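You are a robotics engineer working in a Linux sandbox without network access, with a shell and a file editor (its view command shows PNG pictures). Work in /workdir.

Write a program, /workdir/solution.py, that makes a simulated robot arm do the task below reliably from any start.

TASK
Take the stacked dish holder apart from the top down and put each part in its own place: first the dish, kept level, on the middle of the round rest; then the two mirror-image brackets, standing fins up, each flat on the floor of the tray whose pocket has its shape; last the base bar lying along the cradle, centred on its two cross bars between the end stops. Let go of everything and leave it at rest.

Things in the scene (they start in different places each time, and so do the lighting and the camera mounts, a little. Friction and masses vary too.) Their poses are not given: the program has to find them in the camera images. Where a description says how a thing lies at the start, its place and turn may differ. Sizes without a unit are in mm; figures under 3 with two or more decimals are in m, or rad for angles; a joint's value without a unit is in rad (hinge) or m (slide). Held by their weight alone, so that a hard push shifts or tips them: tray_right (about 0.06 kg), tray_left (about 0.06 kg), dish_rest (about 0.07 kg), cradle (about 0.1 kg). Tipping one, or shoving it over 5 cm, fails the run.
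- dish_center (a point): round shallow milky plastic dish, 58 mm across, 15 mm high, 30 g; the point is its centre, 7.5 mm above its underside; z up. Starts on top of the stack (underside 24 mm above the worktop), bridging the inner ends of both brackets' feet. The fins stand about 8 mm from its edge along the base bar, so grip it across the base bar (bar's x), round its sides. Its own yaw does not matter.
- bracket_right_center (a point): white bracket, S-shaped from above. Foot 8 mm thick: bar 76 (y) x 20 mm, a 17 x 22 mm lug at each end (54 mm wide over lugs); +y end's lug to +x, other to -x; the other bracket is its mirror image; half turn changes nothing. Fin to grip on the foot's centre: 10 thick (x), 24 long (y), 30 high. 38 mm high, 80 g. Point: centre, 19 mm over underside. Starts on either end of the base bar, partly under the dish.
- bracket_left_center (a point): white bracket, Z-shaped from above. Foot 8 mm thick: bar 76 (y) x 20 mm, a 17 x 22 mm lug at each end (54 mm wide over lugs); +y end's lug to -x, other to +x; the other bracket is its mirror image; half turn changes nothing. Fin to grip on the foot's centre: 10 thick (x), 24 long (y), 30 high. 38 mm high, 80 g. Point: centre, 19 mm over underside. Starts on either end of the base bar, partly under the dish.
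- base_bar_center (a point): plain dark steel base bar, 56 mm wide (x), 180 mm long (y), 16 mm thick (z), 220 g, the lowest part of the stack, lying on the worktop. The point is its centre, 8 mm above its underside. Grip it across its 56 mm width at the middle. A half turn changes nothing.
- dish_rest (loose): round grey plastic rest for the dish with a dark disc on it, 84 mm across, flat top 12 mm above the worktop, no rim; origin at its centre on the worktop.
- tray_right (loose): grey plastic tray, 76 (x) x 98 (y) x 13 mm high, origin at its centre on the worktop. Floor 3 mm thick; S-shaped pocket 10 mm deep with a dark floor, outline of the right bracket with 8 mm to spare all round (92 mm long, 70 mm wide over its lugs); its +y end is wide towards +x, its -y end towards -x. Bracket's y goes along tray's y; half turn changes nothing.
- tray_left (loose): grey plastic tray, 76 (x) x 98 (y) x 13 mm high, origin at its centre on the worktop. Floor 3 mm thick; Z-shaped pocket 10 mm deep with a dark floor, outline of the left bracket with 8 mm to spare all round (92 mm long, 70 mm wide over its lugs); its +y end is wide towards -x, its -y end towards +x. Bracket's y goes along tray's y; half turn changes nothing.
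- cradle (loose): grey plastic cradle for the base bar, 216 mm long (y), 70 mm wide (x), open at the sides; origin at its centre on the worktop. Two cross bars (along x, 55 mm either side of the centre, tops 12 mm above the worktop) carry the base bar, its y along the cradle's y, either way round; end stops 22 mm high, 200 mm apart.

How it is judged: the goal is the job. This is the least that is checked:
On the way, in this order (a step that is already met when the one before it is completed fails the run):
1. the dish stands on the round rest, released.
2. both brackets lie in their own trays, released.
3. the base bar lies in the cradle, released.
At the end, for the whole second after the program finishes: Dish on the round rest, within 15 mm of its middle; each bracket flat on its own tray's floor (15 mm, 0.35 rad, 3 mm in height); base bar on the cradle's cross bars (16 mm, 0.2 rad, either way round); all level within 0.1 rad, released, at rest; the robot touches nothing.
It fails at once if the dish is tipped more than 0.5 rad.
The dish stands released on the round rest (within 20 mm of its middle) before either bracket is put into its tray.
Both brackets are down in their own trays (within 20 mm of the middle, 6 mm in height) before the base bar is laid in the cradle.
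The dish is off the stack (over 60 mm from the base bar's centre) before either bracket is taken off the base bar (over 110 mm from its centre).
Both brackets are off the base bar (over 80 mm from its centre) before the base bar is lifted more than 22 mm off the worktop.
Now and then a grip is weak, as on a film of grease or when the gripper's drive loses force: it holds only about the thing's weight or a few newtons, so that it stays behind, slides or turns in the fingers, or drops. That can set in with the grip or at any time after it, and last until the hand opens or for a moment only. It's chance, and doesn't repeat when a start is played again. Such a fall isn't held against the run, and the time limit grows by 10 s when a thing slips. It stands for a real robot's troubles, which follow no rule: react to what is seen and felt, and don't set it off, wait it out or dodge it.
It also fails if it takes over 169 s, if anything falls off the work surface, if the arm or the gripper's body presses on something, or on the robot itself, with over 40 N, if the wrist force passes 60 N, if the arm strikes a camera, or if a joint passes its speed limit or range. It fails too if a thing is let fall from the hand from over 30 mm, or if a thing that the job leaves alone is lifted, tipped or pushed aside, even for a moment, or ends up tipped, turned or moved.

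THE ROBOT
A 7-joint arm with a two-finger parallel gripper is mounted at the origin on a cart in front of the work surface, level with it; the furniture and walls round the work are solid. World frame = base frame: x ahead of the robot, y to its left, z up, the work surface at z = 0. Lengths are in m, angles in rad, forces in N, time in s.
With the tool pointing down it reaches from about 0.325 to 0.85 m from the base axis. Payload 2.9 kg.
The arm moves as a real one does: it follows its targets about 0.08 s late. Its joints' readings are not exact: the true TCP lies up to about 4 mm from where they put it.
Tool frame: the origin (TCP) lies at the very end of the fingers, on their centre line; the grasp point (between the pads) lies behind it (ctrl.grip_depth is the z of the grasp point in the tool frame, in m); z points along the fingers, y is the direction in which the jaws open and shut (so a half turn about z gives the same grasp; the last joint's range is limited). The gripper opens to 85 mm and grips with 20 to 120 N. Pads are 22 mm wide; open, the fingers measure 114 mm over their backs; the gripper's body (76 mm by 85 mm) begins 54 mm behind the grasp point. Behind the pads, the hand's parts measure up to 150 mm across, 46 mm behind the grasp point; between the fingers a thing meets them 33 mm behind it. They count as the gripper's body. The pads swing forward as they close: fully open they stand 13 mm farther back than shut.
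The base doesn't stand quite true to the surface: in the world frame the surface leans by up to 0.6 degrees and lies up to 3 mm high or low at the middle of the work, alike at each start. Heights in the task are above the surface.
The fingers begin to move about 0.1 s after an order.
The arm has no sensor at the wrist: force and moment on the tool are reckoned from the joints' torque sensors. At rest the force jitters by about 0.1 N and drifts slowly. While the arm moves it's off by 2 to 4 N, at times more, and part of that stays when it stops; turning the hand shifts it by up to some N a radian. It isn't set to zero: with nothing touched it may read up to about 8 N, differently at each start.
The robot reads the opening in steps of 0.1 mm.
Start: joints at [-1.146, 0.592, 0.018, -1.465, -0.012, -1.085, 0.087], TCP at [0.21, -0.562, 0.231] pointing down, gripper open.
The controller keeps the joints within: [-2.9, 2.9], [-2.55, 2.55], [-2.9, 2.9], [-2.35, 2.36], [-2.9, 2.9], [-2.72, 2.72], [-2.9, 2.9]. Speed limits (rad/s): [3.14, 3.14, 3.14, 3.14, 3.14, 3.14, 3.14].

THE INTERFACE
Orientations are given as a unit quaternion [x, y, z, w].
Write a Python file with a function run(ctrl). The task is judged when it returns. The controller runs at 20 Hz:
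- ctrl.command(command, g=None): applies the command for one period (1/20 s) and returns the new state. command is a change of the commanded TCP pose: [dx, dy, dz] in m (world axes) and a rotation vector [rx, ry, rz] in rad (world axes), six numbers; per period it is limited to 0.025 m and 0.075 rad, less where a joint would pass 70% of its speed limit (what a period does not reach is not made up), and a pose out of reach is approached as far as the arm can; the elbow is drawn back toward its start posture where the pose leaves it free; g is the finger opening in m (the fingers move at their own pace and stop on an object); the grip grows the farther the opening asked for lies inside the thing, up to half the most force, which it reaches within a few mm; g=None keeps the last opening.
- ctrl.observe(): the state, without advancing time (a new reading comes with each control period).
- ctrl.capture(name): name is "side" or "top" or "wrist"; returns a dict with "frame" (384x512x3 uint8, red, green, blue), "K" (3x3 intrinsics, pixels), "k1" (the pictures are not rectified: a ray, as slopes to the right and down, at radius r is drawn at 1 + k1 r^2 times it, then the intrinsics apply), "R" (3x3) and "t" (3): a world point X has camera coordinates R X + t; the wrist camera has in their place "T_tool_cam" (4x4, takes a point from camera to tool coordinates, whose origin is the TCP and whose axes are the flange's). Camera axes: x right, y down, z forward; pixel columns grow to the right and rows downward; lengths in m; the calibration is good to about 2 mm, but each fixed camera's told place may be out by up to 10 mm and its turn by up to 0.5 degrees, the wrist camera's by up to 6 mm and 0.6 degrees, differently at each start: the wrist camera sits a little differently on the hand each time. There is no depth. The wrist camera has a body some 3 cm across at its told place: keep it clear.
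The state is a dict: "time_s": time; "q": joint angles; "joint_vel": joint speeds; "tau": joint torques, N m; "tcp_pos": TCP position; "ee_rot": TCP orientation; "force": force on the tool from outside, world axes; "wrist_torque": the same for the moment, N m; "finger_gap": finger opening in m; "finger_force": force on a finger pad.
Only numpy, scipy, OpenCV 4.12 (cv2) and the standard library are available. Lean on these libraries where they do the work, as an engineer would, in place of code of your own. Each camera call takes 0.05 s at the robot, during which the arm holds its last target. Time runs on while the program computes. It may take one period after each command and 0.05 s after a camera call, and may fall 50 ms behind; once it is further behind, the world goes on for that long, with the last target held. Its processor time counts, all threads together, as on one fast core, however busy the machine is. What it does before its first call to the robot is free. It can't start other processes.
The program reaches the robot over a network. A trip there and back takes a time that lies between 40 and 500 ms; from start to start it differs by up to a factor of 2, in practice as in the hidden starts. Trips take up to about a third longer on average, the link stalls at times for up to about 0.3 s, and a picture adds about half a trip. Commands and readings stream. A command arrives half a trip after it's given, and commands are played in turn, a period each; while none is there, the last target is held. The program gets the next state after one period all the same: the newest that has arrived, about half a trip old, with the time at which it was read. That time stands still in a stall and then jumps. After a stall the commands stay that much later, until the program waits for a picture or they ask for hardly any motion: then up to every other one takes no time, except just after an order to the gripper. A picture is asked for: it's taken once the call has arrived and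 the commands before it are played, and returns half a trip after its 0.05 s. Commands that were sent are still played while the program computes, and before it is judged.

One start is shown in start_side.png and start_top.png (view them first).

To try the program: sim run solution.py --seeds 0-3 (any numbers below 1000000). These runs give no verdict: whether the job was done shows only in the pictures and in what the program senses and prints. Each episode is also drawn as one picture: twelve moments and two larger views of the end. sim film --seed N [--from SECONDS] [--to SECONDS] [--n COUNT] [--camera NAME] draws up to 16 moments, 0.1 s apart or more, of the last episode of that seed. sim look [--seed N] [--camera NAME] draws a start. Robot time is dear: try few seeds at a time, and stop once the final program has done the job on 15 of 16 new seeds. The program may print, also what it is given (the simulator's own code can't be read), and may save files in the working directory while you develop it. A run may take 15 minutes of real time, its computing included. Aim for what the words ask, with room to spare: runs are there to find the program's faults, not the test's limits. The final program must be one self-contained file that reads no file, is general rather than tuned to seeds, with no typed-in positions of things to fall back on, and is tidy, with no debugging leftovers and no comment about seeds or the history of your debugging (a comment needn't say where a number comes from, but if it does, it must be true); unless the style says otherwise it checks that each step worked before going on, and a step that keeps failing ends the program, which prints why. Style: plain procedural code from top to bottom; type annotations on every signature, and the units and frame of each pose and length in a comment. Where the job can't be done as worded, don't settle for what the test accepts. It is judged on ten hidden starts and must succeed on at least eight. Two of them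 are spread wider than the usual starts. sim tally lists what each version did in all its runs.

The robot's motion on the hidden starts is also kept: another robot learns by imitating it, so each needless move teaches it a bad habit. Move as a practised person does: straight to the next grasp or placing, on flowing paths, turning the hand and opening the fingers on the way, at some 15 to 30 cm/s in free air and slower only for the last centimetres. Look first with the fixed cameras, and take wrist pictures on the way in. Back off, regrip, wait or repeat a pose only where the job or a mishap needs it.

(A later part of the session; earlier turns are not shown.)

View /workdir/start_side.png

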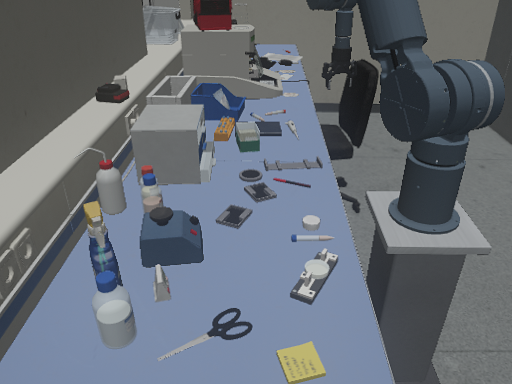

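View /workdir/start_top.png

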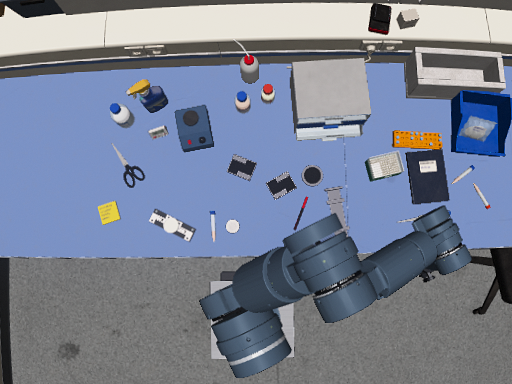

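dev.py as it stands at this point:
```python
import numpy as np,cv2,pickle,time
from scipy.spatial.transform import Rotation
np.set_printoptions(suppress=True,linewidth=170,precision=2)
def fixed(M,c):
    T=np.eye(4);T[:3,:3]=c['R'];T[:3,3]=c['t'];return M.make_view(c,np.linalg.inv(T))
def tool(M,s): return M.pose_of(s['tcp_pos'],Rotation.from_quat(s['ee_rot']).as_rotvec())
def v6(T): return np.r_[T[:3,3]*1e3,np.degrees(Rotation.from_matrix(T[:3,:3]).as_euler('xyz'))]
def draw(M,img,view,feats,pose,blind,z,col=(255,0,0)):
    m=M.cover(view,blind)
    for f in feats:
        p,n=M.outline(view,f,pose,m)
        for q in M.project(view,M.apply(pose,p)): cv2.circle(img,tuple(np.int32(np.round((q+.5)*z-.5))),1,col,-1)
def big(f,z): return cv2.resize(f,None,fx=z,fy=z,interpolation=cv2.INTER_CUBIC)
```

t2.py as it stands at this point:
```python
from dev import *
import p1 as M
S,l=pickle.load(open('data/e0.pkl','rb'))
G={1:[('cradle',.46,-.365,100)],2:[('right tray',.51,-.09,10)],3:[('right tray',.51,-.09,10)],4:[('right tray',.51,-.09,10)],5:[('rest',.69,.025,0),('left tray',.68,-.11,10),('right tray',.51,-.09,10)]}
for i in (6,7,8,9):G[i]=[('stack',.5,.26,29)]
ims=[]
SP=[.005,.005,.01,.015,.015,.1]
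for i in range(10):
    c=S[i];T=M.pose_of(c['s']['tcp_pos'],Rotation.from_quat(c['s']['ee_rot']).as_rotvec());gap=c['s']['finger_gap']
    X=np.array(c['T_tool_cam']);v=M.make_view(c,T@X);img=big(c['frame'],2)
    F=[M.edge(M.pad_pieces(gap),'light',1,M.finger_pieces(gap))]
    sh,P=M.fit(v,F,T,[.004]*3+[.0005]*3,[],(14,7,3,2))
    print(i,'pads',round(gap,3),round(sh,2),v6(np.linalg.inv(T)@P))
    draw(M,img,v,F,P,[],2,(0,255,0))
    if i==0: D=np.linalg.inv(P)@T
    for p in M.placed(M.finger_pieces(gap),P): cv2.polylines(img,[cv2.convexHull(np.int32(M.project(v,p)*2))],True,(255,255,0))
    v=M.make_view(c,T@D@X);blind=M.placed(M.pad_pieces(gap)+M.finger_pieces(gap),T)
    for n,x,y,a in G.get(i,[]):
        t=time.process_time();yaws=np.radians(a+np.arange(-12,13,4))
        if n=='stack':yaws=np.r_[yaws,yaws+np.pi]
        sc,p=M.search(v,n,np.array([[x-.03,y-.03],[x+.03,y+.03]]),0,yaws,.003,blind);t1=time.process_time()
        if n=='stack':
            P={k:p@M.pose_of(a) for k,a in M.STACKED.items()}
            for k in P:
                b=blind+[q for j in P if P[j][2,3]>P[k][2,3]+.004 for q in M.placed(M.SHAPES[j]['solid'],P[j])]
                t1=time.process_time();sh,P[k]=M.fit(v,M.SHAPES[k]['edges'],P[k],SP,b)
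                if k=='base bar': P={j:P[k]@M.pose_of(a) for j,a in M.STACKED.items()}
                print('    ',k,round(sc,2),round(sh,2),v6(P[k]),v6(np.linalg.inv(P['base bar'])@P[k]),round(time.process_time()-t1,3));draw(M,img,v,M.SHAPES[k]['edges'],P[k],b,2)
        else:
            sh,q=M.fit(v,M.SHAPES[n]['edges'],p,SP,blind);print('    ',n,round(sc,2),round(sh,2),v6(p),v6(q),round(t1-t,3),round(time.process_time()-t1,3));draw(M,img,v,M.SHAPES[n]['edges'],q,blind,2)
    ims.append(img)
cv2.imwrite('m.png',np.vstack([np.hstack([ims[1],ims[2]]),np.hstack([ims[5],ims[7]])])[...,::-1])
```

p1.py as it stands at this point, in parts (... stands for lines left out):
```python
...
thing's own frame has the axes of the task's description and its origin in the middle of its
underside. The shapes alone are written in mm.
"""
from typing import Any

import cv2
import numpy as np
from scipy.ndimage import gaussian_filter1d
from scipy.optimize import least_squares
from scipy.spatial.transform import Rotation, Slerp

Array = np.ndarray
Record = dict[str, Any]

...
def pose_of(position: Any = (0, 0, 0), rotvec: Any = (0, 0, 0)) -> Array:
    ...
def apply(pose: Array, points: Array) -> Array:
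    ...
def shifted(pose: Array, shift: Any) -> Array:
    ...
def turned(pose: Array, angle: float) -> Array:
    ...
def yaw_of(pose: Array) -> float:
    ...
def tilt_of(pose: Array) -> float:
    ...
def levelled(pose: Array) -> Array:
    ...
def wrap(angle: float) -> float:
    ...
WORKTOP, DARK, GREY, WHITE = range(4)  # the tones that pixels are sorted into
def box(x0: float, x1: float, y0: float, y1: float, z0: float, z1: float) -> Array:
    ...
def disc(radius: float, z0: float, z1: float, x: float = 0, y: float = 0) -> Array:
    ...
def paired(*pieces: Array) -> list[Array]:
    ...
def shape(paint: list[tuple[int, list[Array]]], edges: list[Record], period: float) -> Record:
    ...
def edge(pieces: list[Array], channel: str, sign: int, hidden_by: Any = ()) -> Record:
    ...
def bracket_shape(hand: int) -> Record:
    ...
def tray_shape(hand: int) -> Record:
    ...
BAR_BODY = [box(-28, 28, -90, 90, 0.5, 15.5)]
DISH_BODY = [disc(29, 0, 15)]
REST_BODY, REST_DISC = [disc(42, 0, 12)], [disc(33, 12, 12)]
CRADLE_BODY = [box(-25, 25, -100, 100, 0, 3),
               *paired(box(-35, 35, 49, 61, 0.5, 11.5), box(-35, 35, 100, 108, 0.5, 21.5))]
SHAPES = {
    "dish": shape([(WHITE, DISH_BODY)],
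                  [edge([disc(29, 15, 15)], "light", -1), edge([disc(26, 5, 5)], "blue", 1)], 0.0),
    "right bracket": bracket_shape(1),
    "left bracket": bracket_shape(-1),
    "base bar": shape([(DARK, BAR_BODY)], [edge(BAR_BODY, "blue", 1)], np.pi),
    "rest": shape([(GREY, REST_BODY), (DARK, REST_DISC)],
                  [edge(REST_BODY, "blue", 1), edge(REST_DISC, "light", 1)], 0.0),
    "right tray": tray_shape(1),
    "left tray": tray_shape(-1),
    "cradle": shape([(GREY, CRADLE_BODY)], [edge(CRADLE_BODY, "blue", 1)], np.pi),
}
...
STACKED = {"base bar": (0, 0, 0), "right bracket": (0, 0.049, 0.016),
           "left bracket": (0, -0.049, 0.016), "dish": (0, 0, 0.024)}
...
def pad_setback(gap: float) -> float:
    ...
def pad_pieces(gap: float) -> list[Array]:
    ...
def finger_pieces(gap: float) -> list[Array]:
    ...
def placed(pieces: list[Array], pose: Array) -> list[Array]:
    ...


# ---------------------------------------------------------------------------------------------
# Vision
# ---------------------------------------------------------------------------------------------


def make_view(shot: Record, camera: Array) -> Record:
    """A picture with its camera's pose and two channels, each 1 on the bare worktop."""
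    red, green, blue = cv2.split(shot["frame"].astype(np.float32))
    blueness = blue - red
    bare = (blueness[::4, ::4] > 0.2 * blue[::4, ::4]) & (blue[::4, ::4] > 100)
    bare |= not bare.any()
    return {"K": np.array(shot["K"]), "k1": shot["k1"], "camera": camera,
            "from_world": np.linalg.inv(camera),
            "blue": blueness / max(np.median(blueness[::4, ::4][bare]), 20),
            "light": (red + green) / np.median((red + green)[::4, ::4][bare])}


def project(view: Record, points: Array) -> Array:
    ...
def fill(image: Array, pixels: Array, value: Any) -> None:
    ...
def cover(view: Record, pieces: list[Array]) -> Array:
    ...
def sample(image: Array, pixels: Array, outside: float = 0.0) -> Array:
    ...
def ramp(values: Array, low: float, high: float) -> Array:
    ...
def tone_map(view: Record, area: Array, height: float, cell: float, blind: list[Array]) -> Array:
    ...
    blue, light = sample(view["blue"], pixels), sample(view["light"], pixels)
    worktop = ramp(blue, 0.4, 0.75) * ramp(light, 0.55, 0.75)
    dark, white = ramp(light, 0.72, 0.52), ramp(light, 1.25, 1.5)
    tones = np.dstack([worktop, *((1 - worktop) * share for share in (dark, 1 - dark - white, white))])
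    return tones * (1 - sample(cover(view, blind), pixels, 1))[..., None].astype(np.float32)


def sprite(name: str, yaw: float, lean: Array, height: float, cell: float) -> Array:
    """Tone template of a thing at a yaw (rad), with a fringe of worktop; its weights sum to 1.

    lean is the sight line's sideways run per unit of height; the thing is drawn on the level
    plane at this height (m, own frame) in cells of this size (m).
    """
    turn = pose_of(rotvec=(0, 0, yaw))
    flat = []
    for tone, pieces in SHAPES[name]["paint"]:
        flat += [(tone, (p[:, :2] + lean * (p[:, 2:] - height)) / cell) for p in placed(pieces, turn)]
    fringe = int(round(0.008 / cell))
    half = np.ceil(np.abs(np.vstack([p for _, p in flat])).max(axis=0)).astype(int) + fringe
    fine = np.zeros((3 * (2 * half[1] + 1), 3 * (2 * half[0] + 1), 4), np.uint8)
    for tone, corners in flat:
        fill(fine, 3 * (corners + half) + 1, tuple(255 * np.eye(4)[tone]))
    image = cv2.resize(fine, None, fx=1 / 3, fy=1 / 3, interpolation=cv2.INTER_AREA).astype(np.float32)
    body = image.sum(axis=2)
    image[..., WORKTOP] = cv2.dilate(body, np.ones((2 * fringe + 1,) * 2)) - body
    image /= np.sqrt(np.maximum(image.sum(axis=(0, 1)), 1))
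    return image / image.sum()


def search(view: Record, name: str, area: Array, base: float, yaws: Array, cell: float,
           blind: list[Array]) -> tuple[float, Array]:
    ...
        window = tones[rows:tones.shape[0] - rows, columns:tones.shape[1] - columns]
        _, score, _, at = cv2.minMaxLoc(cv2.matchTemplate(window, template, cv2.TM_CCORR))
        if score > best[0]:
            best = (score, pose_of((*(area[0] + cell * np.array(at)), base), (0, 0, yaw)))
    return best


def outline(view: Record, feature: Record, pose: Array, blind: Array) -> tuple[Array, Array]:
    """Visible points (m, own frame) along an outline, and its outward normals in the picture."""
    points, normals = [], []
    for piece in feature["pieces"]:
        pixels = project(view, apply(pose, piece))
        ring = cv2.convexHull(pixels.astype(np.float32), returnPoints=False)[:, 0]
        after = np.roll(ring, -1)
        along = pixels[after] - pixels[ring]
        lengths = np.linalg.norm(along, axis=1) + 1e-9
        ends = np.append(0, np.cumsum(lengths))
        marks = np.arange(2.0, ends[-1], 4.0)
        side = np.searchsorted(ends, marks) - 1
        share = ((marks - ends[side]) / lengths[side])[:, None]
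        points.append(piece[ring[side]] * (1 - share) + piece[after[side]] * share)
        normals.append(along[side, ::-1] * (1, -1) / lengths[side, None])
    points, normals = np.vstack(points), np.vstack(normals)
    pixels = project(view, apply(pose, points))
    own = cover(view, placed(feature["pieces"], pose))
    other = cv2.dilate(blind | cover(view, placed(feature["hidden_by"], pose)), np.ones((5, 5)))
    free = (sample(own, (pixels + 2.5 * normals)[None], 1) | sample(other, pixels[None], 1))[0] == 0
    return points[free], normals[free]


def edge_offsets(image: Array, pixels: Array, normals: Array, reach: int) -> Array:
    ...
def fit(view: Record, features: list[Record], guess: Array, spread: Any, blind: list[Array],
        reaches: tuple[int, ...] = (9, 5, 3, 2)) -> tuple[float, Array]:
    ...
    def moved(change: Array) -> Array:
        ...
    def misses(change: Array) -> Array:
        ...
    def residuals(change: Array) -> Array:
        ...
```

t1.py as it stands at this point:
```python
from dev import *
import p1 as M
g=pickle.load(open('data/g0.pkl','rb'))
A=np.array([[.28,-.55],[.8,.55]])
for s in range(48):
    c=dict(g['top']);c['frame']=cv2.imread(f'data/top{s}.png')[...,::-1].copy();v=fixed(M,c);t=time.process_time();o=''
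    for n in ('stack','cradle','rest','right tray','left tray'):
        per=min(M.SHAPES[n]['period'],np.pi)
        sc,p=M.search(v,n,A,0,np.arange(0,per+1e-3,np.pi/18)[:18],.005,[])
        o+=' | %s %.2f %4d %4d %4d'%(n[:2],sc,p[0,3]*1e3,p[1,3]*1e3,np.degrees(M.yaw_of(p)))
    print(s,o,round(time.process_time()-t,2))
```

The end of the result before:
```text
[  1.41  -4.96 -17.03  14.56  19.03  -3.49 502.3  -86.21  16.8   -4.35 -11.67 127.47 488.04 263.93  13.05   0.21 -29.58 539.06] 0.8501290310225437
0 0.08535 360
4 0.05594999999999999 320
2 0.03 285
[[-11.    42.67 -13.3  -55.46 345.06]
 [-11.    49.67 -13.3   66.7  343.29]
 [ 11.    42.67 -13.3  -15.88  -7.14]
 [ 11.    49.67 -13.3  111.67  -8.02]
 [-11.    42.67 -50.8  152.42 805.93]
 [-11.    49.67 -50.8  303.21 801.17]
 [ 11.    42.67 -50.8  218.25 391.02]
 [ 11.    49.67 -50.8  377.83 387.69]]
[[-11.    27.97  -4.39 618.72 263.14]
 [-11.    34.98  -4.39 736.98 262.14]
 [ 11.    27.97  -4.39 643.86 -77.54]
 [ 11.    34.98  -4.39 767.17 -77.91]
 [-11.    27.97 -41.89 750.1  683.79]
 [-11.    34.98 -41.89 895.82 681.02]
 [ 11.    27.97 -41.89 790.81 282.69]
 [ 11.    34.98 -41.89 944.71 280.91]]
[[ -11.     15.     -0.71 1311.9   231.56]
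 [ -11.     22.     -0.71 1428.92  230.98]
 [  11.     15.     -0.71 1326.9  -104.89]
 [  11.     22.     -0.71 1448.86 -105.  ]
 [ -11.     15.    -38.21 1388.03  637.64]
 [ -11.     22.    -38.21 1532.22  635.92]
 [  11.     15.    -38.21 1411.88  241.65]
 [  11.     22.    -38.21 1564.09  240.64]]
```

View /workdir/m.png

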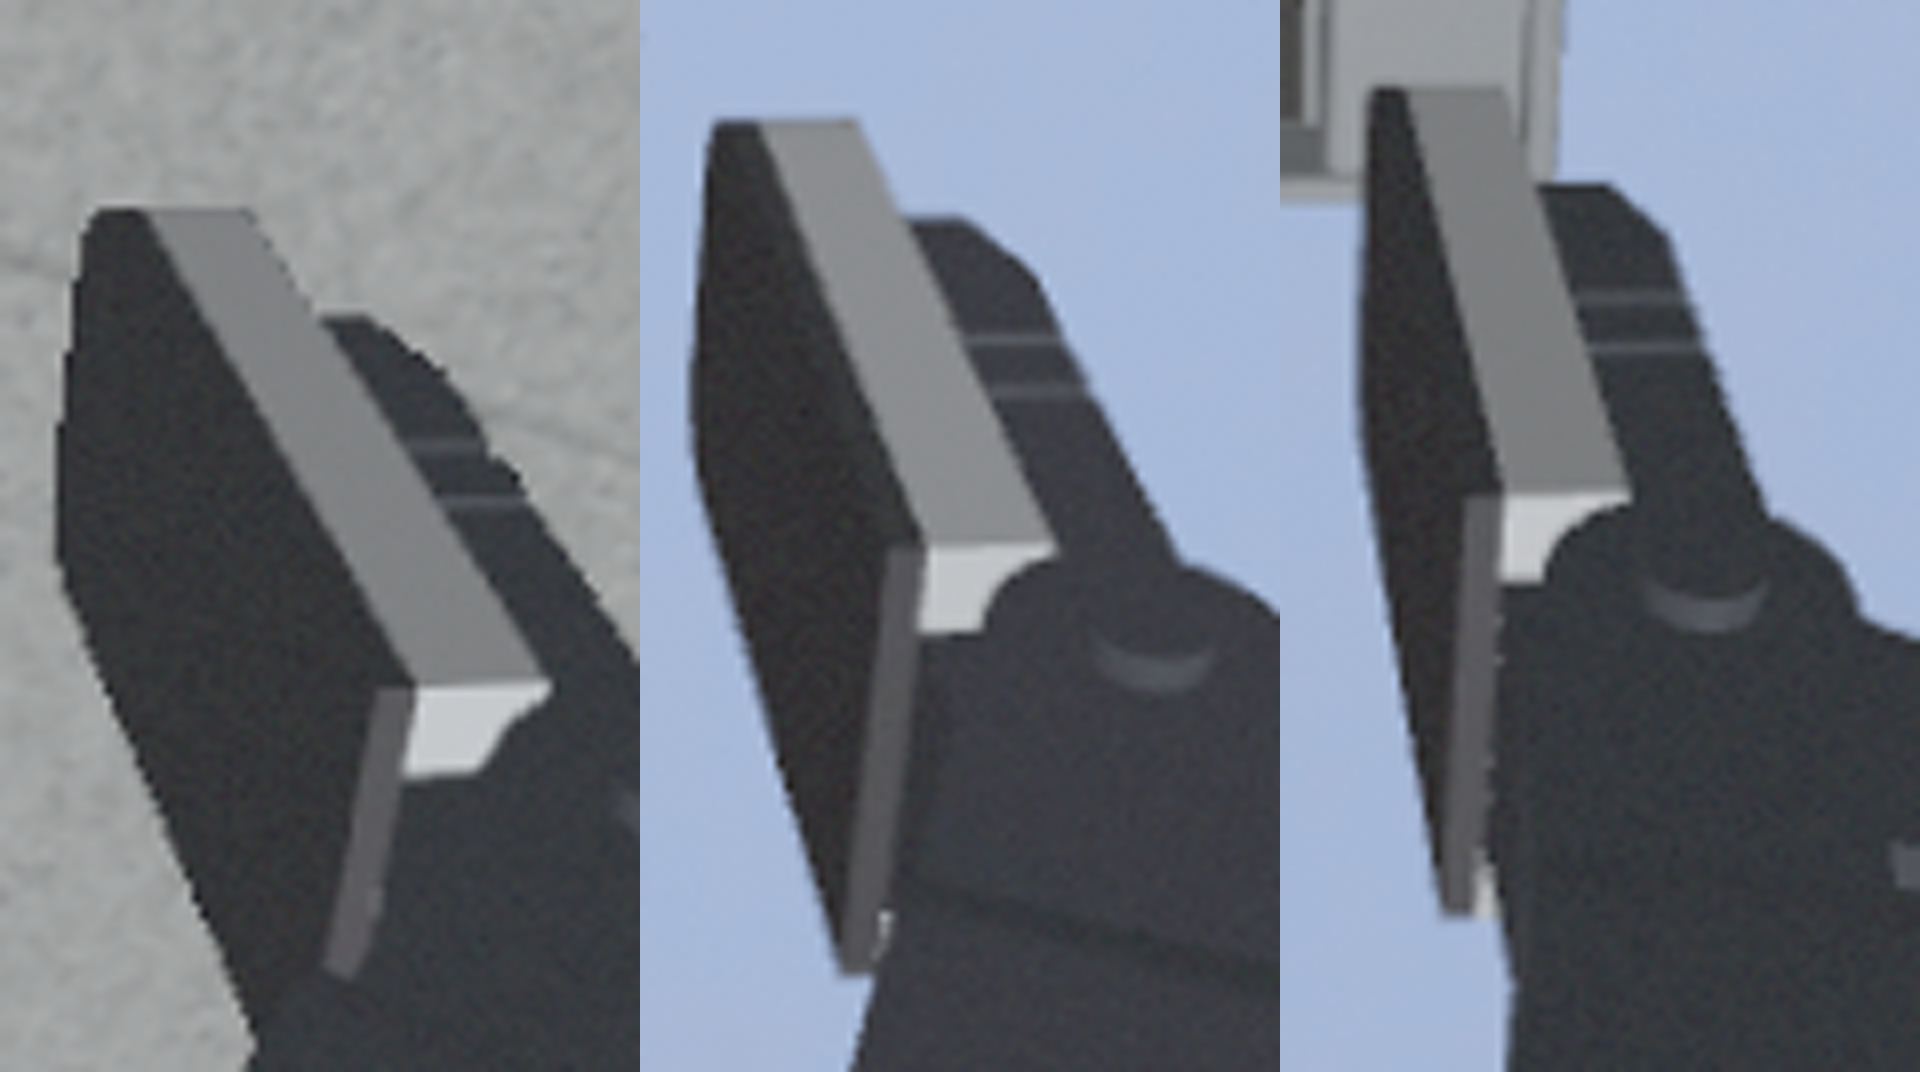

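```bash
cd /workdir; cat >> p1.py <<'E'


def wrist_mount(shot: Record, gap: float) -> Array:
    """The wrist camera's pose (tool frame), moved so that the pads are where it sees them.

    Each pad's grey flank is brighter than the rubber and the finger on either side of it, and
    darker than what lies beyond its two ends.
    """
    told = np.array(shot["T_tool_cam"])
    view = make_view(shot, told)
    image = np.sqrt(view["light"])
    inner, outer, length = PAD
    marks = [((11, inner, -z), (0, 1, 0)) for z in np.linspace(2, length - 2, 10)]
    marks += [((11, outer, -z), (0, -1, 0)) for z in np.linspace(14, length - 2, 8)]
    marks += [((11, y, 0), (0, 0, 1.5)) for y in np.linspace(0, outer - 1, 6)]
    marks += [((11, y, -length), (0, 0, -1)) for y in np.linspace(inner + 1, outer - 1, 6)]
    points, brighter = np.array(marks).transpose(1, 0, 2)  # mm, from the pad's inner tip
    points = points / 1000 + (0, gap / 2, -pad_setback(gap))
    points, brighter = (np.vstack([a, a * (1, -1, 1)]) for a in (points, brighter))
    shift = np.zeros(3)
    for span, step in ((0.0075, 0.00125), (0.0016, 0.0004), (0.0005, 0.000125)):
        axis = np.arange(-span, span + step / 2, step)
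        shifts = shift + np.stack(np.meshgrid(axis, axis, axis), axis=-1).reshape(-1, 1, 3)
        bright, dark = (sample(image, project(view, points + shifts + side * brighter))
                        for side in np.array([1, -1]) * max(0.8 * step, 0.0003))
        shift = shifts[np.clip(bright - dark, -0.25, 0.25).sum(axis=1).argmax(), 0]
    return shifted(told, -shift)
PAD=(1.5,7.85,37.5)
E
cat > t4.py <<'E'
from dev import *
import p1 as M
from scipy.optimize import least_squares
S,l=pickle.load(open('data/e0.pkl','rb'))
X=np.array(S[0]['T_tool_cam'])
# corners from the zoomed picture
C={0:(360,0,[(143,210),(248,210),(415,684),(550,681),(378,688),(325,968)]),4:(320,640,[(758,121),(856,120),(925,544),(1058,543),(890,547),(840,972)]),2:(285,1280,[(1407,89),(1503,89),(1503,494),(1631,492),(1468,496),(1440,914)])}
for i in range(10):
    c=S[i];t=time.process_time();m=M.wrist_mount(c,c['s']['finger_gap']);print(i,c['s']['finger_gap'],(m-X)[:3,3]*1e3,time.process_time()-t)
m=M.wrist_mount(S[0],.08535)
for i,(u,o,P) in C.items():
    v=M.make_view(S[i],m);g=S[i]['s']['finger_gap'];a,b,L=M.PAD
    Q=np.array([(11,a,0),(11,b,0),(11,a,-L),(11,b,-L),(11,0,-L),(-11,0,-L)])/1e3+(0,g/2,-M.pad_setback(g))
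    print((M.project(v,Q)-((np.array(P)-(o,0))/8-.5+(u,250))).T)
for s in (0,1):
    g=pickle.load(open(f'data/g{s}.pkl','rb'));print((M.wrist_mount(g['wrist'],.08535)-X)[:3,3]*1e3)
E
python3 t4.py
sed -i 's/v=M.make_view(c,T@D@X)/v=M.make_view(c,T@M.wrist_mount(S[0],.08535))/' t2.py; python3 t2.py | grep -v pads
```

```text
0 0.08535 [ 3.8  -2.25  1.65] 0.14415213699999985
1 0.08535 [ 3.8  -2.25  1.55] 0.12602758700000005
2 0.03 [ 6.4  -2.77 -1.4 ] 0.12415876000000003
3 0.01005 [ 9.35 -2.63 -5.45] 0.124010497
4 0.05594999999999999 [ 6.4  -2.5  -0.75] 0.07527987699999983
5 0.08504999999999999 [ 4.08 -2.38  5.23] 0.07119869299999992
6 0.08504999999999999 [ 5.12 -3.03  3.63] 0.10236000299999981
7 0.072 [ 5.28 -2.9   3.63] 0.09227602700000004
8 0.072 [ 5.28 -2.9   3.6 ] 0.07541530500000038
9 0.072 [ 5.28 -2.9   3.6 ] 0.07122642199999962
[[-2.98  0.03 -1.08  2.68 -1.37 -5.42]
 [-5.51 -5.71  0.14 -0.13 -0.22 19.86]]
[[-1.98  1.3  -0.73  2.48 -1.06 -1.06]
 [-5.4  -5.38 -0.11 -0.32 -0.41 -0.14]]
[[-1.01  2.31 -0.54  3.03 -0.8  -0.64]
 [-5.61 -5.67 -0.52 -0.46 -0.73 -0.27]]
[ 4.6  -1.82  0.85]
[ 4.82  3.75 -0.55]
     cradle 0.86 0.92 [ 457. -362.    0.    0.    0.  100.] [ 460.4  -360.61   -0.69    0.14   -0.47   98.64] 0.139 0.063
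     right tray 0.82 1.0 [504. -84.   0.   0.   0.   6.] [503.76 -83.81  -1.39   0.13  -0.03   5.88] 0.102 0.042
     right tray 0.82 1.0 [504. -84.   0.   0.   0.   6.] [502.25 -84.08  -0.78   0.5    0.11   7.31] 0.102 0.049
     right tray 0.88 1.0 [498. -87.   0.   0.   0.   6.] [499.72 -87.61  -0.35   0.13   0.65   7.08] 0.101 0.046
     rest 0.92 1.0 [681.  28.   0.   0.   0.  -8.] [681.47  29.14  -2.78   0.29   0.41 -10.42] 0.092 0.057
     left tray 0.9 1.0 [ 668. -104.    0.    0.    0.   10.] [ 668.83 -103.87   -2.55    0.35   -0.     10.11] 0.098 0.046
     right tray 0.83 1.0 [498. -81.   0.   0.   0.   6.] [499.48 -81.88   0.37   0.55   0.26   6.07] 0.104 0.041
     base bar 0.77 1.0 [491.27 268.28  -4.15   0.38   0.04  29.04] [ 0. -0.  0.  0.  0. -0.] 0.047
     right bracket 0.77 0.86 [466.47 314.93   9.2    0.49  -1.23  30.38] [ 0.95 52.91 13.01  0.11 -1.26  1.35] 0.065
     left bracket 0.77 0.84 [514.4  224.8    8.3    0.1   -0.7   30.22] [ -0.9  -49.15  12.78  -0.28  -0.73   1.18] 0.072
     dish 0.77 0.72 [493.49 264.9   29.82   1.32   0.22  29.23] [ 0.27 -3.81 34.    0.94  0.18  0.19] 0.052
     base bar 0.71 0.99 [487.42 264.89  -9.21   0.51   0.1   29.65] [ 0. -0.  0.  0.  0. -0.] 0.05
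     right bracket 0.71 0.82 [461.68 312.     3.28   0.69  -0.53  30.98] [ 0.91 53.79 12.01  0.18 -0.61  1.34] 0.07
     left bracket 0.71 0.88 [511.04 221.48   4.     0.2    0.52  30.82] [ -0.97 -49.3   13.64  -0.31   0.43   1.17] 0.076
     dish 0.71 0.71 [489.87 261.76  22.74   1.4    0.5   30.92] [ 0.53 -3.65 31.98  0.9   0.42  1.27] 0.055
     base bar 0.72 0.92 [485.68 265.87  -4.42   0.23  -0.48  30.5 ] [ 0.  0.  0. -0.  0.  0.] 0.054
     right bracket 0.72 1.0 [461.51 310.36  12.94   0.47   0.48  31.99] [ 1.89 50.67 17.14  0.25  0.96  1.49] 0.063
     left bracket 0.72 0.99 [510.76 222.8   11.85   0.89   0.56  31.38] [ -0.11 -49.78  16.48   0.67   1.04   0.88] 0.061
     dish 0.72 0.59 [491.15 266.93  30.99   0.47   0.85  28.33] [ 5.55 -1.72 35.38  0.23  1.32 -2.17] 0.058
     base bar 0.75 1.0 [486.16 261.63  -2.37  -0.5    0.12  30.17] [ 0. -0. -0.  0.  0.  0.] 0.051
     right bracket 0.75 0.9 [461.57 305.8   10.69  -0.53   1.07  31.38] [ 0.91 50.43 13.51 -0.03  0.94  1.22] 0.092
     left bracket 0.75 0.87 [511.16 216.89  11.1   -0.58   0.6   31.07] [ -0.9  -51.36  13.01  -0.07   0.46   0.91] 0.067
     dish 0.75 0.76 [486.3  263.21  29.89  -1.31   1.25  31.29] [ 0.84  1.02 32.27 -0.8   1.12  1.13] 0.056
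```

```bash
cd /workdir; cat > t5.py <<'E'
from dev import *
import p1 as M
from scipy.optimize import least_squares
S,l=pickle.load(open('data/e0.pkl','rb'))
X=np.array(S[0]['T_tool_cam'])
C={0:(360,0,[(143,210),(248,210),(415,684),(550,681),(378,688),(325,968),(57,560)]),4:(320,640,[(758,121),(856,120),(925,544),(1058,543),(890,547),(840,972),(693,465)]),2:(285,1280,[(1407,89),(1503,89),(1503,494),(1631,492),(1468,496),(1440,914),(1360,425)])}
def res(x,show=0):
    r=[x[:3]/4,x[3:6]/6,[(x[11]-.3)/.3]]
    for k,(i,(u,o,P)) in enumerate(C.items()):
        v=M.make_view(S[i],M.pose_of(x[:3]/1e3)@X@M.pose_of(rotvec=x[3:6]/1e3));g=S[i]['s']['finger_gap'];a,b,L=x[6:9];w=11
        Q=np.array([(w,a,0),(w,b,0),(w,a,-L),(w,b,-L),(w,0,-L),(-w,0,-L),(-w,0,0)])/1e3+(0,g/2,-x[9+k]/1e3)
        e=(M.project(v,Q)-((np.array(P)-(o,0))/8-.5+(u,250)))
        if i==0:e[5]=0
        e[6,1]*=.2
        if show:print(e.T)
        r.append(e.ravel()/.4)
    return np.concatenate(r)
x=least_squares(res,[0,0,0,0,0,0,1.5,7.8,37.5,13,4,.5]).x;print(x);res(x,1)
print([M.pad_setback(g)*1e3 for g in(.08535,.056,.03)])
E
python3 t5.py
```

```text
[ 3.7  -3.75  5.79  3.17 10.83  3.13  1.51  6.65 33.66 13.07  4.06  0.33]
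[[-0.12  0.05  0.02 -0.26 -0.28  0.    0.42]
 [ 0.19 -0.07  0.2  -0.07 -0.13  0.    0.88]]
[[-0.36  0.2   0.19 -0.45 -0.17 -0.2   0.22]
 [-0.08 -0.12  0.19 -0.07 -0.09  0.23  0.65]]
[[-0.19  0.46  0.36  0.16  0.07  0.16 -0.09]
 [-0.35 -0.46 -0.01 -0.01 -0.19  0.33  0.67]]
[13.304847932829759, 4.400000000000001, 0.7124792542635983]
```

```bash
cd /workdir; python3 - <<'E'
s=open('p1.py').read()
s=s.replace("PAD=(1.5,7.85,37.5)","PAD=(1.5,6.65,33.7)").replace("(0, gap / 2, -pad_setback(gap))\n    points, b","(0, gap / 2, -pad_setback(gap) - 0.0035)\n    points, b")
open('p1.py','w').write(s)
E
python3 t4.py | grep -v '^ *\[\[\|^ \['; python3 t2.py | grep -v pads
cat > t6.py <<'E'
from dev import *
import p1 as M
S,l=pickle.load(open('data/e0.pkl','rb'))
m=M.wrist_mount(S[0],.08535);ims=[]
for i,(x,y,a) in {6:(.491,.268,29),8:(.4857,.2659,30.5),9:(.486,.2616,30.2)}.items():
    c=S[i];v=M.make_view(c,tool(M,c['s'])@m);p=M.pose_of((x,y,-.003),(0,0,np.radians(a)))
    sh,q=M.fit(v,M.SHAPES['base bar']['edges'],p,[.005,.005,.01,.03,.03,.1],M.placed(M.SHAPES['stack']['solid'][1:],p))
    xs,ys=np.meshgrid(np.arange(-.045,.045,.00015),np.arange(.045,-.045,-.00015))
    r=[]
    for z in (.039,):
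        im=M.sample(c['frame'],M.project(v,M.apply(q,np.dstack([xs,ys,xs*0+z]))))
        cv2.circle(im,(300,300),int(29/.15),(255,0,0));r.append(im)
    ims.append(np.vstack(r));print(v6(np.linalg.inv(q)@v['camera'])[:3])
cv2.imwrite('m.png',np.hstack(ims)[...,::-1])
E
python3 t6.py
```

View /workdir/m.png

```text
0 0.08535 [ 3.8  -2.38  2.18] 0.142513412
1 0.08535 [ 3.8  -2.37  2.17] 0.13284311999999998
2 0.03 [ 4.8  -2.35  0.85] 0.136236735
3 0.01005 [ 4.35 -2.23  1.57] 0.1335590969999998
4 0.05594999999999999 [ 3.75 -2.22  2.9 ] 0.11438923599999962
5 0.08504999999999999 [ 3.93 -2.38  2.05] 0.0930820149999998
6 0.08504999999999999 [ 3.92 -2.38  2.05] 0.07245123999999992
7 0.072 [ 3.93 -2.37  2.58] 0.07001710900000013
8 0.072 [ 3.8  -2.37  2.32] 0.06910415300000006
9 0.072 [ 4.   -2.38  2.  ] 0.07669609899999985
[ 3.8  -2.37  2.18]
[2.95 3.75 1.73]
     cradle 0.86 0.92 [ 457. -362.    0.    0.    0.  100.] [ 460.4  -360.48   -1.21    0.14   -0.46   98.64] 0.147 0.068
     right tray 0.82 1.0 [504. -84.   0.   0.   0.   6.] [503.88 -83.8   -1.91   0.13  -0.02   5.88] 0.116 0.036
     right tray 0.82 1.0 [504. -84.   0.   0.   0.   6.] [502.25 -83.95  -1.32   0.52   0.1    7.3 ] 0.101 0.043
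     right tray 0.88 1.0 [498. -87.   0.   0.   0.   6.] [499.6  -87.6   -0.88   0.13   0.65   7.08] 0.111 0.048
     rest 0.92 1.0 [681.  28.   0.   0.   0.  -8.] [681.48  29.26  -3.29   0.3    0.41 -10.07] 0.079 0.056
     left tray 0.9 1.0 [ 668. -104.    0.    0.    0.   10.] [ 668.83 -103.75   -3.08    0.35   -0.01   10.11] 0.101 0.054
     right tray 0.83 1.0 [498. -81.   0.   0.   0.   6.] [499.46 -81.76  -0.18   0.56   0.26   6.06] 0.115 0.043
     base bar 0.77 1.0 [491.39 268.34  -4.67   0.39   0.05  29.04] [-0. -0.  0.  0.  0. -0.] 0.049
     right bracket 0.77 0.86 [466.58 314.99   8.67   0.5   -1.23  30.38] [ 0.94 52.91 12.98  0.12 -1.27  1.35] 0.066
     left bracket 0.77 0.84 [514.51 224.86   7.8    0.1   -0.7   30.22] [ -0.9  -49.15  12.8   -0.29  -0.73   1.18] 0.089
     dish 0.77 0.72 [493.61 264.96  29.31   1.32   0.22  29.23] [ 0.27 -3.81 34.01  0.93  0.18  0.18] 0.066
     base bar 0.71 1.0 [487.54 264.96  -9.71   0.51   0.06  29.64] [ 0.  0.  0. -0.  0.  0.] 0.047
     right bracket 0.71 0.82 [461.79 312.06   2.77   0.67  -0.54  30.98] [ 0.9  53.77 12.01  0.17 -0.59  1.34] 0.079
     left bracket 0.71 0.88 [511.15 221.53   3.48   0.2    0.52  30.82] [ -0.97 -49.31  13.62  -0.31   0.46   1.17] 0.082
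     dish 0.71 0.71 [489.98 261.82  22.21   1.41   0.5   31.08] [ 0.53 -3.66 31.96  0.91  0.45  1.43] 0.056
     base bar 0.71 0.96 [485.01 266.6   -5.58   0.39  -0.32  30.47] [ 0. -0.  0. -0.  0.  0.] 0.07
     right bracket 0.71 1.0 [461.43 310.48  12.38   0.51   0.49  31.97] [ 2.02 49.9  17.61  0.12  0.83  1.5 ] 0.072
     left bracket 0.71 0.99 [510.7  222.93  11.42   0.92   0.63  31.39] [  0.1  -50.54  17.35   0.54   0.96   0.92] 0.071
     dish 0.71 0.59 [491.   266.99  30.23   0.48   0.95  28.62] [ 5.56 -2.46 35.8   0.08  1.26 -1.86] 0.066
     base bar 0.75 1.0 [486.05 261.57  -2.89  -0.5    0.12  30.17] [0. 0. 0. 0. 0. 0.] 0.061
     right bracket 0.75 0.89 [461.46 305.74  10.16  -0.52   1.08  31.38] [ 0.91 50.43 13.5  -0.02  0.95  1.22] 0.101
     left bracket 0.75 0.87 [511.06 216.82  10.55  -0.58   0.59  31.07] [ -0.9  -51.37  12.99  -0.08   0.47   0.91] 0.078
     dish 0.75 0.76 [486.18 263.15  29.38  -1.3    1.25  31.27] [ 0.84  1.02 32.28 -0.8   1.12  1.12] 0.048
[  7.59 -93.77 291.74]
[106.91  -7.17 255.31]
[ 12.61  80.69 252.58]
```

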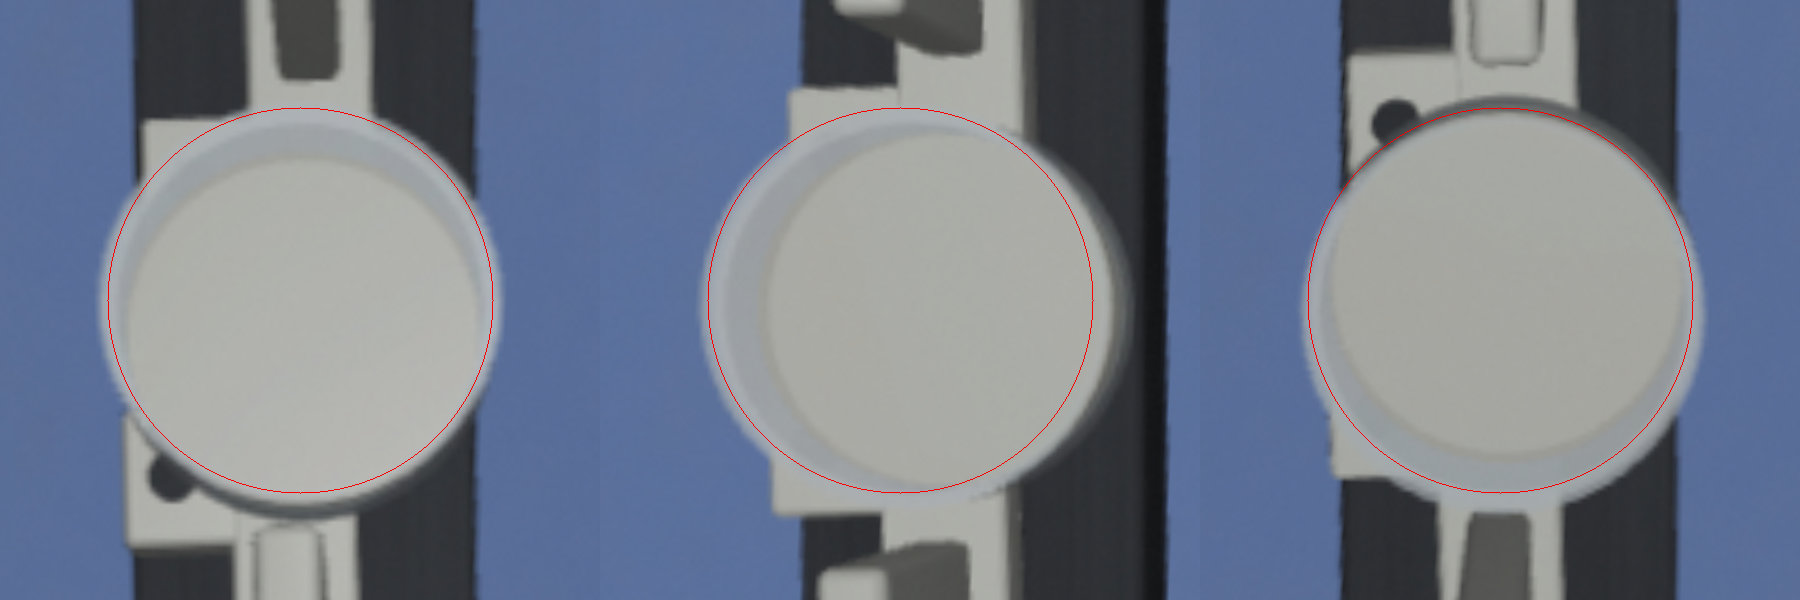

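```bash
cd /workdir; for s in $(seq 0 47); do f=$(sim look --seed $s --camera side | cut -d' ' -f2); cp $f data/side$s.png; done
python3 - <<'E'
s=open('p1.py').read()
a=s.index('def sprite(');b=s.index('def outline(')
s=s[:a]+'''def sprite(name: str, yaw: float, lean: Array, height: float, cell: float, half: int) -> Array:
    """Tone template of a thing at a yaw (rad), with a fringe of worktop; its weights sum to 1.

    lean is the sight line's sideways run per unit of height. The thing is drawn on the level
    plane at this height (m, own frame), in cells (m) that reach `half` cells to each side.
    """
    turn = pose_of(rotvec=(0, 0, yaw))
    fine = np.zeros((6 * half + 3, 6 * half + 3, 4), np.uint8)
    for tone, pieces in SHAPES[name]["paint"]:
        for piece in placed(pieces, turn):
            flat = (piece[:, :2] + lean * (piece[:, 2:] - height)) / cell
            fill(fine, 3 * (flat + half) + 1, tuple(255 * np.eye(4)[tone]))
    image = cv2.resize(fine, (2 * half + 1,) * 2, interpolation=cv2.INTER_AREA).astype(np.float32)
    body = image.sum(axis=2)
    image[..., WORKTOP] = cv2.dilate(body, np.ones((2 * round(FRINGE / cell) + 1,) * 2)) - body
    image /= np.sqrt(np.maximum(image.sum(axis=(0, 1)), 1))
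    return image / image.sum()


def search(view: Record, name: str, area: Array, base: float, yaws: Any, cell: float,
           blind: list[Array]) -> list[tuple[float, Array]]:
    """The four best template matches of a level thing, each a score (0..1) and a pose.

    area bounds the thing's origin and base is its underside's height (m, world frame); blind
    holds the pieces (m, world frame) that stand in the way.
    """
    corners = np.vstack(SHAPES[name]["solid"])
    height = 0.6 * corners[:, 2].max()
    sight = np.append(area.mean(axis=0), base + height) - view["camera"][:3, 3]
    lean = -sight[:2] / sight[2]
    extent = np.linalg.norm(corners[:, :2], axis=1).max() + np.linalg.norm(lean) * height
    half = int((extent + FRINGE) / cell) + 1
    tones = tone_map(view, area + [[-half * cell], [half * cell]], base + height, cell, blind)
    sprites = np.array([sprite(name, yaw, lean, height, cell, half) for yaw in yaws])
    size = [fft.next_fast_len(n, real=True) for n in tones.shape[:2]]
    spectra = fft.rfft2(np.moveaxis(sprites, 3, 1), size).conj() * fft.rfft2(np.moveaxis(tones, 2, 0), size)
    scores = fft.irfft2(spectra.sum(axis=1), size)[:, :tones.shape[0] - 2 * half, :tones.shape[1] - 2 * half]
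    best = scores.max(axis=0)
    peaks = np.argwhere(best == cv2.dilate(best, np.ones((int(0.06 / cell) | 1,) * 2)))
    peaks = peaks[np.argsort(-best[tuple(peaks.T)])[:4]]
    return [(float(best[row, column]), pose_of((*(area[0] + cell * np.array([column, row])), base),
                                               (0, 0, yaws[scores[:, row, column].argmax()])))
            for row, column in peaks]


'''+s[b:]
s=s.replace("from scipy.ndimage","from scipy import fft\nfrom scipy.ndimage").replace("def make_view","FRINGE = 0.008  # m, the band of bare worktop that a template expects round a thing\n\n\ndef make_view")
open('p1.py','w').write(s)
E
cat > t1.py <<'E'
from dev import *
import p1 as M
g=pickle.load(open('data/g0.pkl','rb'))
A=np.array([[.28,-.55],[.8,.55]])
for s in range(48):
    t=time.process_time();o=''
    for cam in ('top','side'):
      c=dict(g[cam]);c['frame']=cv2.imread(f'data/{cam}{s}.png')[...,::-1].copy();v=fixed(M,c)
      for n in ('stack','cradle'):
        r=M.search(v,n,A,0,np.arange(0,np.pi-1e-3,np.pi/18),.005,[]);sc,p=r[0]
        o+=' | %s %.2f(%.2f) %4d %4d %4d'%(n[:2],sc,r[1][0],p[0,3]*1e3,p[1,3]*1e3,np.degrees(M.yaw_of(p)))
    print(s,o,round(time.process_time()-t,2))
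import itertools
def ray(c,u):
    p=cv2.undistortPoints(np.array([[u]],float),np.array(c['K']),np.array([c['k1'],0,0,0]))[0,0];return p
def tri(a,b):
    X=cv2.triangulatePoints(np.c_[g['top']['R'],g['top']['t']],np.c_[g['side']['R'],g['side']['t']],ray(g['top'],(a[0]/4+160,a[1]/4+40)),ray(g['side'],((b[0]-1040)/4+100,b[1]/4+100)));return (X[:3]/X[3]).T*1e3
for n,a,b in [('box',(570,340),(1420,160)),('drawer',(563,415),(1478,300)),('cup',(140,327),(1284,497)),('knob',(183,416),(1416,518)),('blue',(348,240),(1235,350)),('red',(455,213),(1227,316))]:print(n,tri(a,b))
E
python3 t1.py
```

```text
0  | st 0.74(0.48)  500  260   29 | cr 0.85(0.65)  460 -365  100 | st 0.60(0.41)  490  270   29 | cr 0.85(0.70)  455 -340  100 0.41
1  | st 0.73(0.45)  485 -290   20 | cr 0.90(0.57)  400  434   90 | st 0.62(0.51)  460 -320   20 | cr 0.72(0.59)  375  400   90 0.5
2  | st 0.65(0.47)  505  275   80 | cr 0.88(0.60)  515 -225   80 | st 0.53(0.41)  475  260   80 | cr 0.82(0.72)  475 -235   70 0.5
3  | st 0.74(0.47)  505 -230   80 | cr 0.93(0.64)  425  329   80 | st 0.57(0.42)  465 -285   70 | cr 0.85(0.69)  415  314   70 0.28
4  | st 0.74(0.49)  460  299  140 | cr 0.81(0.77)  435 -300   80 | st 0.53(0.43)  470  294  130 | cr 0.82(0.70)  420 -270   70 0.41
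5  | st 0.56(0.50)  390 -345    0 | cr 0.87(0.55)  420  395   80 | st 0.50(0.47)  380 -410   10 | cr 0.87(0.63)  400  365   80 0.46
6  | st 0.66(0.49)  440  385   70 | cr 0.86(0.54)  500 -305   80 | st 0.60(0.42)  400  350   70 | cr 0.84(0.69)  475 -380   80 0.5
7  | st 0.69(0.49)  515 -200  119 | cr 0.91(0.58)  460  329  100 | st 0.59(0.42)  475 -225  119 | cr 0.87(0.68)  445  304  100 0.49
8  | st 0.73(0.47)  445  414   40 | cr 0.85(0.55)  500 -280   90 | st 0.60(0.42)  425  365   40 | cr 0.85(0.70)  460 -345   90 0.47
9  | st 0.74(0.49)  550 -335  169 | cr 0.81(0.61)  425  360  100 | st 0.56(0.42)  515 -365  169 | cr 0.87(0.72)  390  370  100 0.48
10  | st 0.67(0.45)  415  314   59 | cr 0.87(0.62)  505 -305  100 | st 0.61(0.47)  410  289   59 | cr 0.69(0.67)  480 -335  100 0.5
11  | st 0.65(0.48)  555  314  130 | cr 0.75(0.61)  455 -330   80 | st 0.54(0.42)  565  294  130 | cr 0.84(0.72)  455 -335   70 0.48
12  | st 0.77(0.47)  525 -205  169 | cr 0.87(0.54)  405  459   70 | st 0.63(0.42)  495 -215  169 | cr 0.82(0.66)  360  459   80 0.5
13  | st 0.68(0.47)  530 -275   59 | cr 0.89(0.55)  450  345   70 | st 0.55(0.41)  475 -265   59 | cr 0.84(0.71)  400  350   70 0.48
14  | st 0.63(0.47)  395 -225  169 | cr 0.93(0.66)  455  209  100 | st 0.58(0.42)  375 -215  160 | cr 0.81(0.72)  455  199   90 0.48
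15  | st 0.65(0.49)  450  224  160 | cr 0.56(0.55)  435 -350   90 | st 0.56(0.41)  415  229  169 | cr 0.88(0.68)  380 -340   90 0.42
16  | st 0.73(0.49)  540 -295  140 | cr 0.91(0.54)  400  400  100 | st 0.59(0.41)  535 -345  150 | cr 0.84(0.67)  380  385  100 0.48
17  | st 0.77(0.48)  475  214  140 | cr 0.85(0.54)  555 -295   90 | st 0.64(0.42)  460  179  140 | cr 0.78(0.74)  540 -365   90 0.46
18  | st 0.68(0.49)  480 -255  150 | cr 0.87(0.66)  495  319   90 | st 0.54(0.42)  455 -300  150 | cr 0.88(0.72)  475  304   90 0.54
19  | st 0.64(0.47)  470 -270   80 | cr 0.89(0.55)  460  270   90 | st 0.53(0.41)  440 -275   80 | cr 0.87(0.72)  455  250   90 0.51
20  | st 0.64(0.48)  505 -260  130 | cr 0.89(0.65)  450  309  110 | st 0.54(0.43)  460 -320  130 | cr 0.82(0.73)  420  280  110 0.44
21  | st 0.69(0.47)  460  414    0 | cr 0.86(0.55)  480 -300   80 | st 0.59(0.42)  450  385    0 | cr 0.83(0.71)  505 -295   80 0.43
22  | st 0.75(0.49)  505 -220  100 | cr 0.91(0.54)  480  299  100 | st 0.65(0.44)  520 -220  100 | cr 0.86(0.70)  490  309  100 0.38
23  | st 0.65(0.46)  410  345   20 | cr 0.76(0.75)  445 -320   80 | st 0.55(0.43)  395  314   20 | cr 0.88(0.72)  445 -325   80 0.38
24  | st 0.66(0.50)  460 -190  119 | cr 0.73(0.58)  420  235   80 | st 0.64(0.42)  430 -180  119 | cr 0.84(0.64)  380  240   80 0.41
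25  | st 0.68(0.48)  485  289   29 | cr 0.91(0.54)  390 -395  100 | st 0.60(0.42)  460  245   29 | cr 0.81(0.73)  380 -505  100 0.56
26  | st 0.76(0.48)  415  380    0 | cr 0.93(0.55)  485 -210   80 | st 0.61(0.42)  415  380    0 | cr 0.83(0.71)  480 -225   80 0.48
27  | st 0.73(0.46)  485 -230   20 | cr 0.91(0.61)  535  255   80 | st 0.51(0.43)  445 -295   20 | cr 0.87(0.67)  490  209   80 0.46
28  | st 0.66(0.48)  385  405   70 | cr 0.81(0.55)  480 -285  110 | st 0.57(0.43)  390  350   70 | cr 0.80(0.69)  455 -345  100 0.5
29  | st 0.69(0.47)  440  355   29 | cr 0.86(0.56)  530 -215   90 | st 0.55(0.41)  430  324   20 | cr 0.87(0.73)  515 -265   80 0.61
30  | st 0.68(0.48)  425  235   70 | cr 0.83(0.60)  515 -315   80 | st 0.55(0.42)  385  245   70 | cr 0.82(0.72)  475 -315   80 0.51
31  | st 0.72(0.50)  420 -345  169 | cr 0.91(0.52)  400  339   80 | st 0.59(0.42)  415 -310  169 | cr 0.83(0.66)  390  350   80 0.52
32  | st 0.73(0.50)  430 -235    0 | cr 0.89(0.67)  565  339  100 | st 0.55(0.42)  400 -305    0 | cr 0.87(0.68)  530  304  100 0.35
33  | st 0.75(0.49)  490 -280  160 | cr 0.89(0.59)  415  240   90 | st 0.55(0.42)  495 -300  160 | cr 0.86(0.70)  420  240   90 0.5
34  | st 0.66(0.49)  405  355  160 | cr 0.67(0.55)  415 -270  100 | st 0.55(0.43)  375  329  160 | cr 0.79(0.72)  360 -305  100 0.49
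35  | st 0.55(0.47)  380 -295  130 | cr 0.88(0.53)  570  339  100 | st 0.56(0.41)  340 -320  119 | cr 0.86(0.73)  540  314  100 0.73
36  | st 0.74(0.51)  365  289  169 | cr 0.67(0.55)  400 -330  100 | st 0.60(0.42)  350  289  169 | cr 0.83(0.69)  370 -350  100 0.4
37  | st 0.67(0.49)  510 -365  110 | cr 0.88(0.54)  410  424   70 | st 0.54(0.42)  475 -325  100 | cr 0.84(0.71)  390  439   70 0.5
38  | st 0.73(0.50)  460  400    0 | cr 0.88(0.54)  380 -405   90 | st 0.60(0.42)  465  385    0 | cr 0.83(0.69)  390 -455   90 0.51
39  | st 0.68(0.51)  510 -395  160 | cr 0.93(0.55)  515  329   80 | st 0.57(0.44)  470 -425  160 | cr 0.87(0.69)  480  324   80 0.52
40  | st 0.60(0.48)  400 -335    0 | cr 0.89(0.54)  440  229   80 | st 0.51(0.44)  375 -315    0 | cr 0.86(0.72)  415  245   80 0.53
41  | st 0.72(0.45)  495  245   80 | cr 0.87(0.65)  550 -355   90 | st 0.59(0.42)  500  204   80 | cr 0.84(0.72)  570 -405   90 0.52
42  | st 0.75(0.49)  530  284   29 | cr 0.92(0.54)  475 -200  100 | st 0.64(0.47)  535  280   29 | cr 0.81(0.68)  490 -165  100 0.49
43  | st 0.70(0.49)  380  314  140 | cr 0.89(0.56)  575 -325   80 | st 0.58(0.41)  370  304  140 | cr 0.87(0.70)  540 -335   80 0.52
44  | st 0.68(0.49)  465  350   29 | cr 0.74(0.54)  440 -265   80 | st 0.53(0.40)  445  355   29 | cr 0.89(0.71)  390 -270   80 0.29
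45  | st 0.70(0.45)  425  375    0 | cr 0.73(0.73)  450 -310  100 | st 0.54(0.43)  425  380    0 | cr 0.88(0.72)  455 -295  100 0.37
46  | st 0.72(0.48)  420  280   80 | cr 0.72(0.69)  510 -305  100 | st 0.59(0.42)  395  284   80 | cr 0.81(0.67)  400 -295  100 0.38
47  | st 0.75(0.48)  435  255   80 | cr 0.79(0.55)  480 -255  100 | st 0.59(0.41)  400  245   70 | cr 0.84(0.69)  425 -260  100 0.36
box [[ 730.28 -184.66  187.12]]
drawer [[ 691.78 -189.52   55.54]]
cup [[764.13 211.73 114.44]]
knob [[688.02 174.06  73.05]]
blue [[845.8   16.03 117.21]]
red [[880.96 -86.21  93.56]]
```

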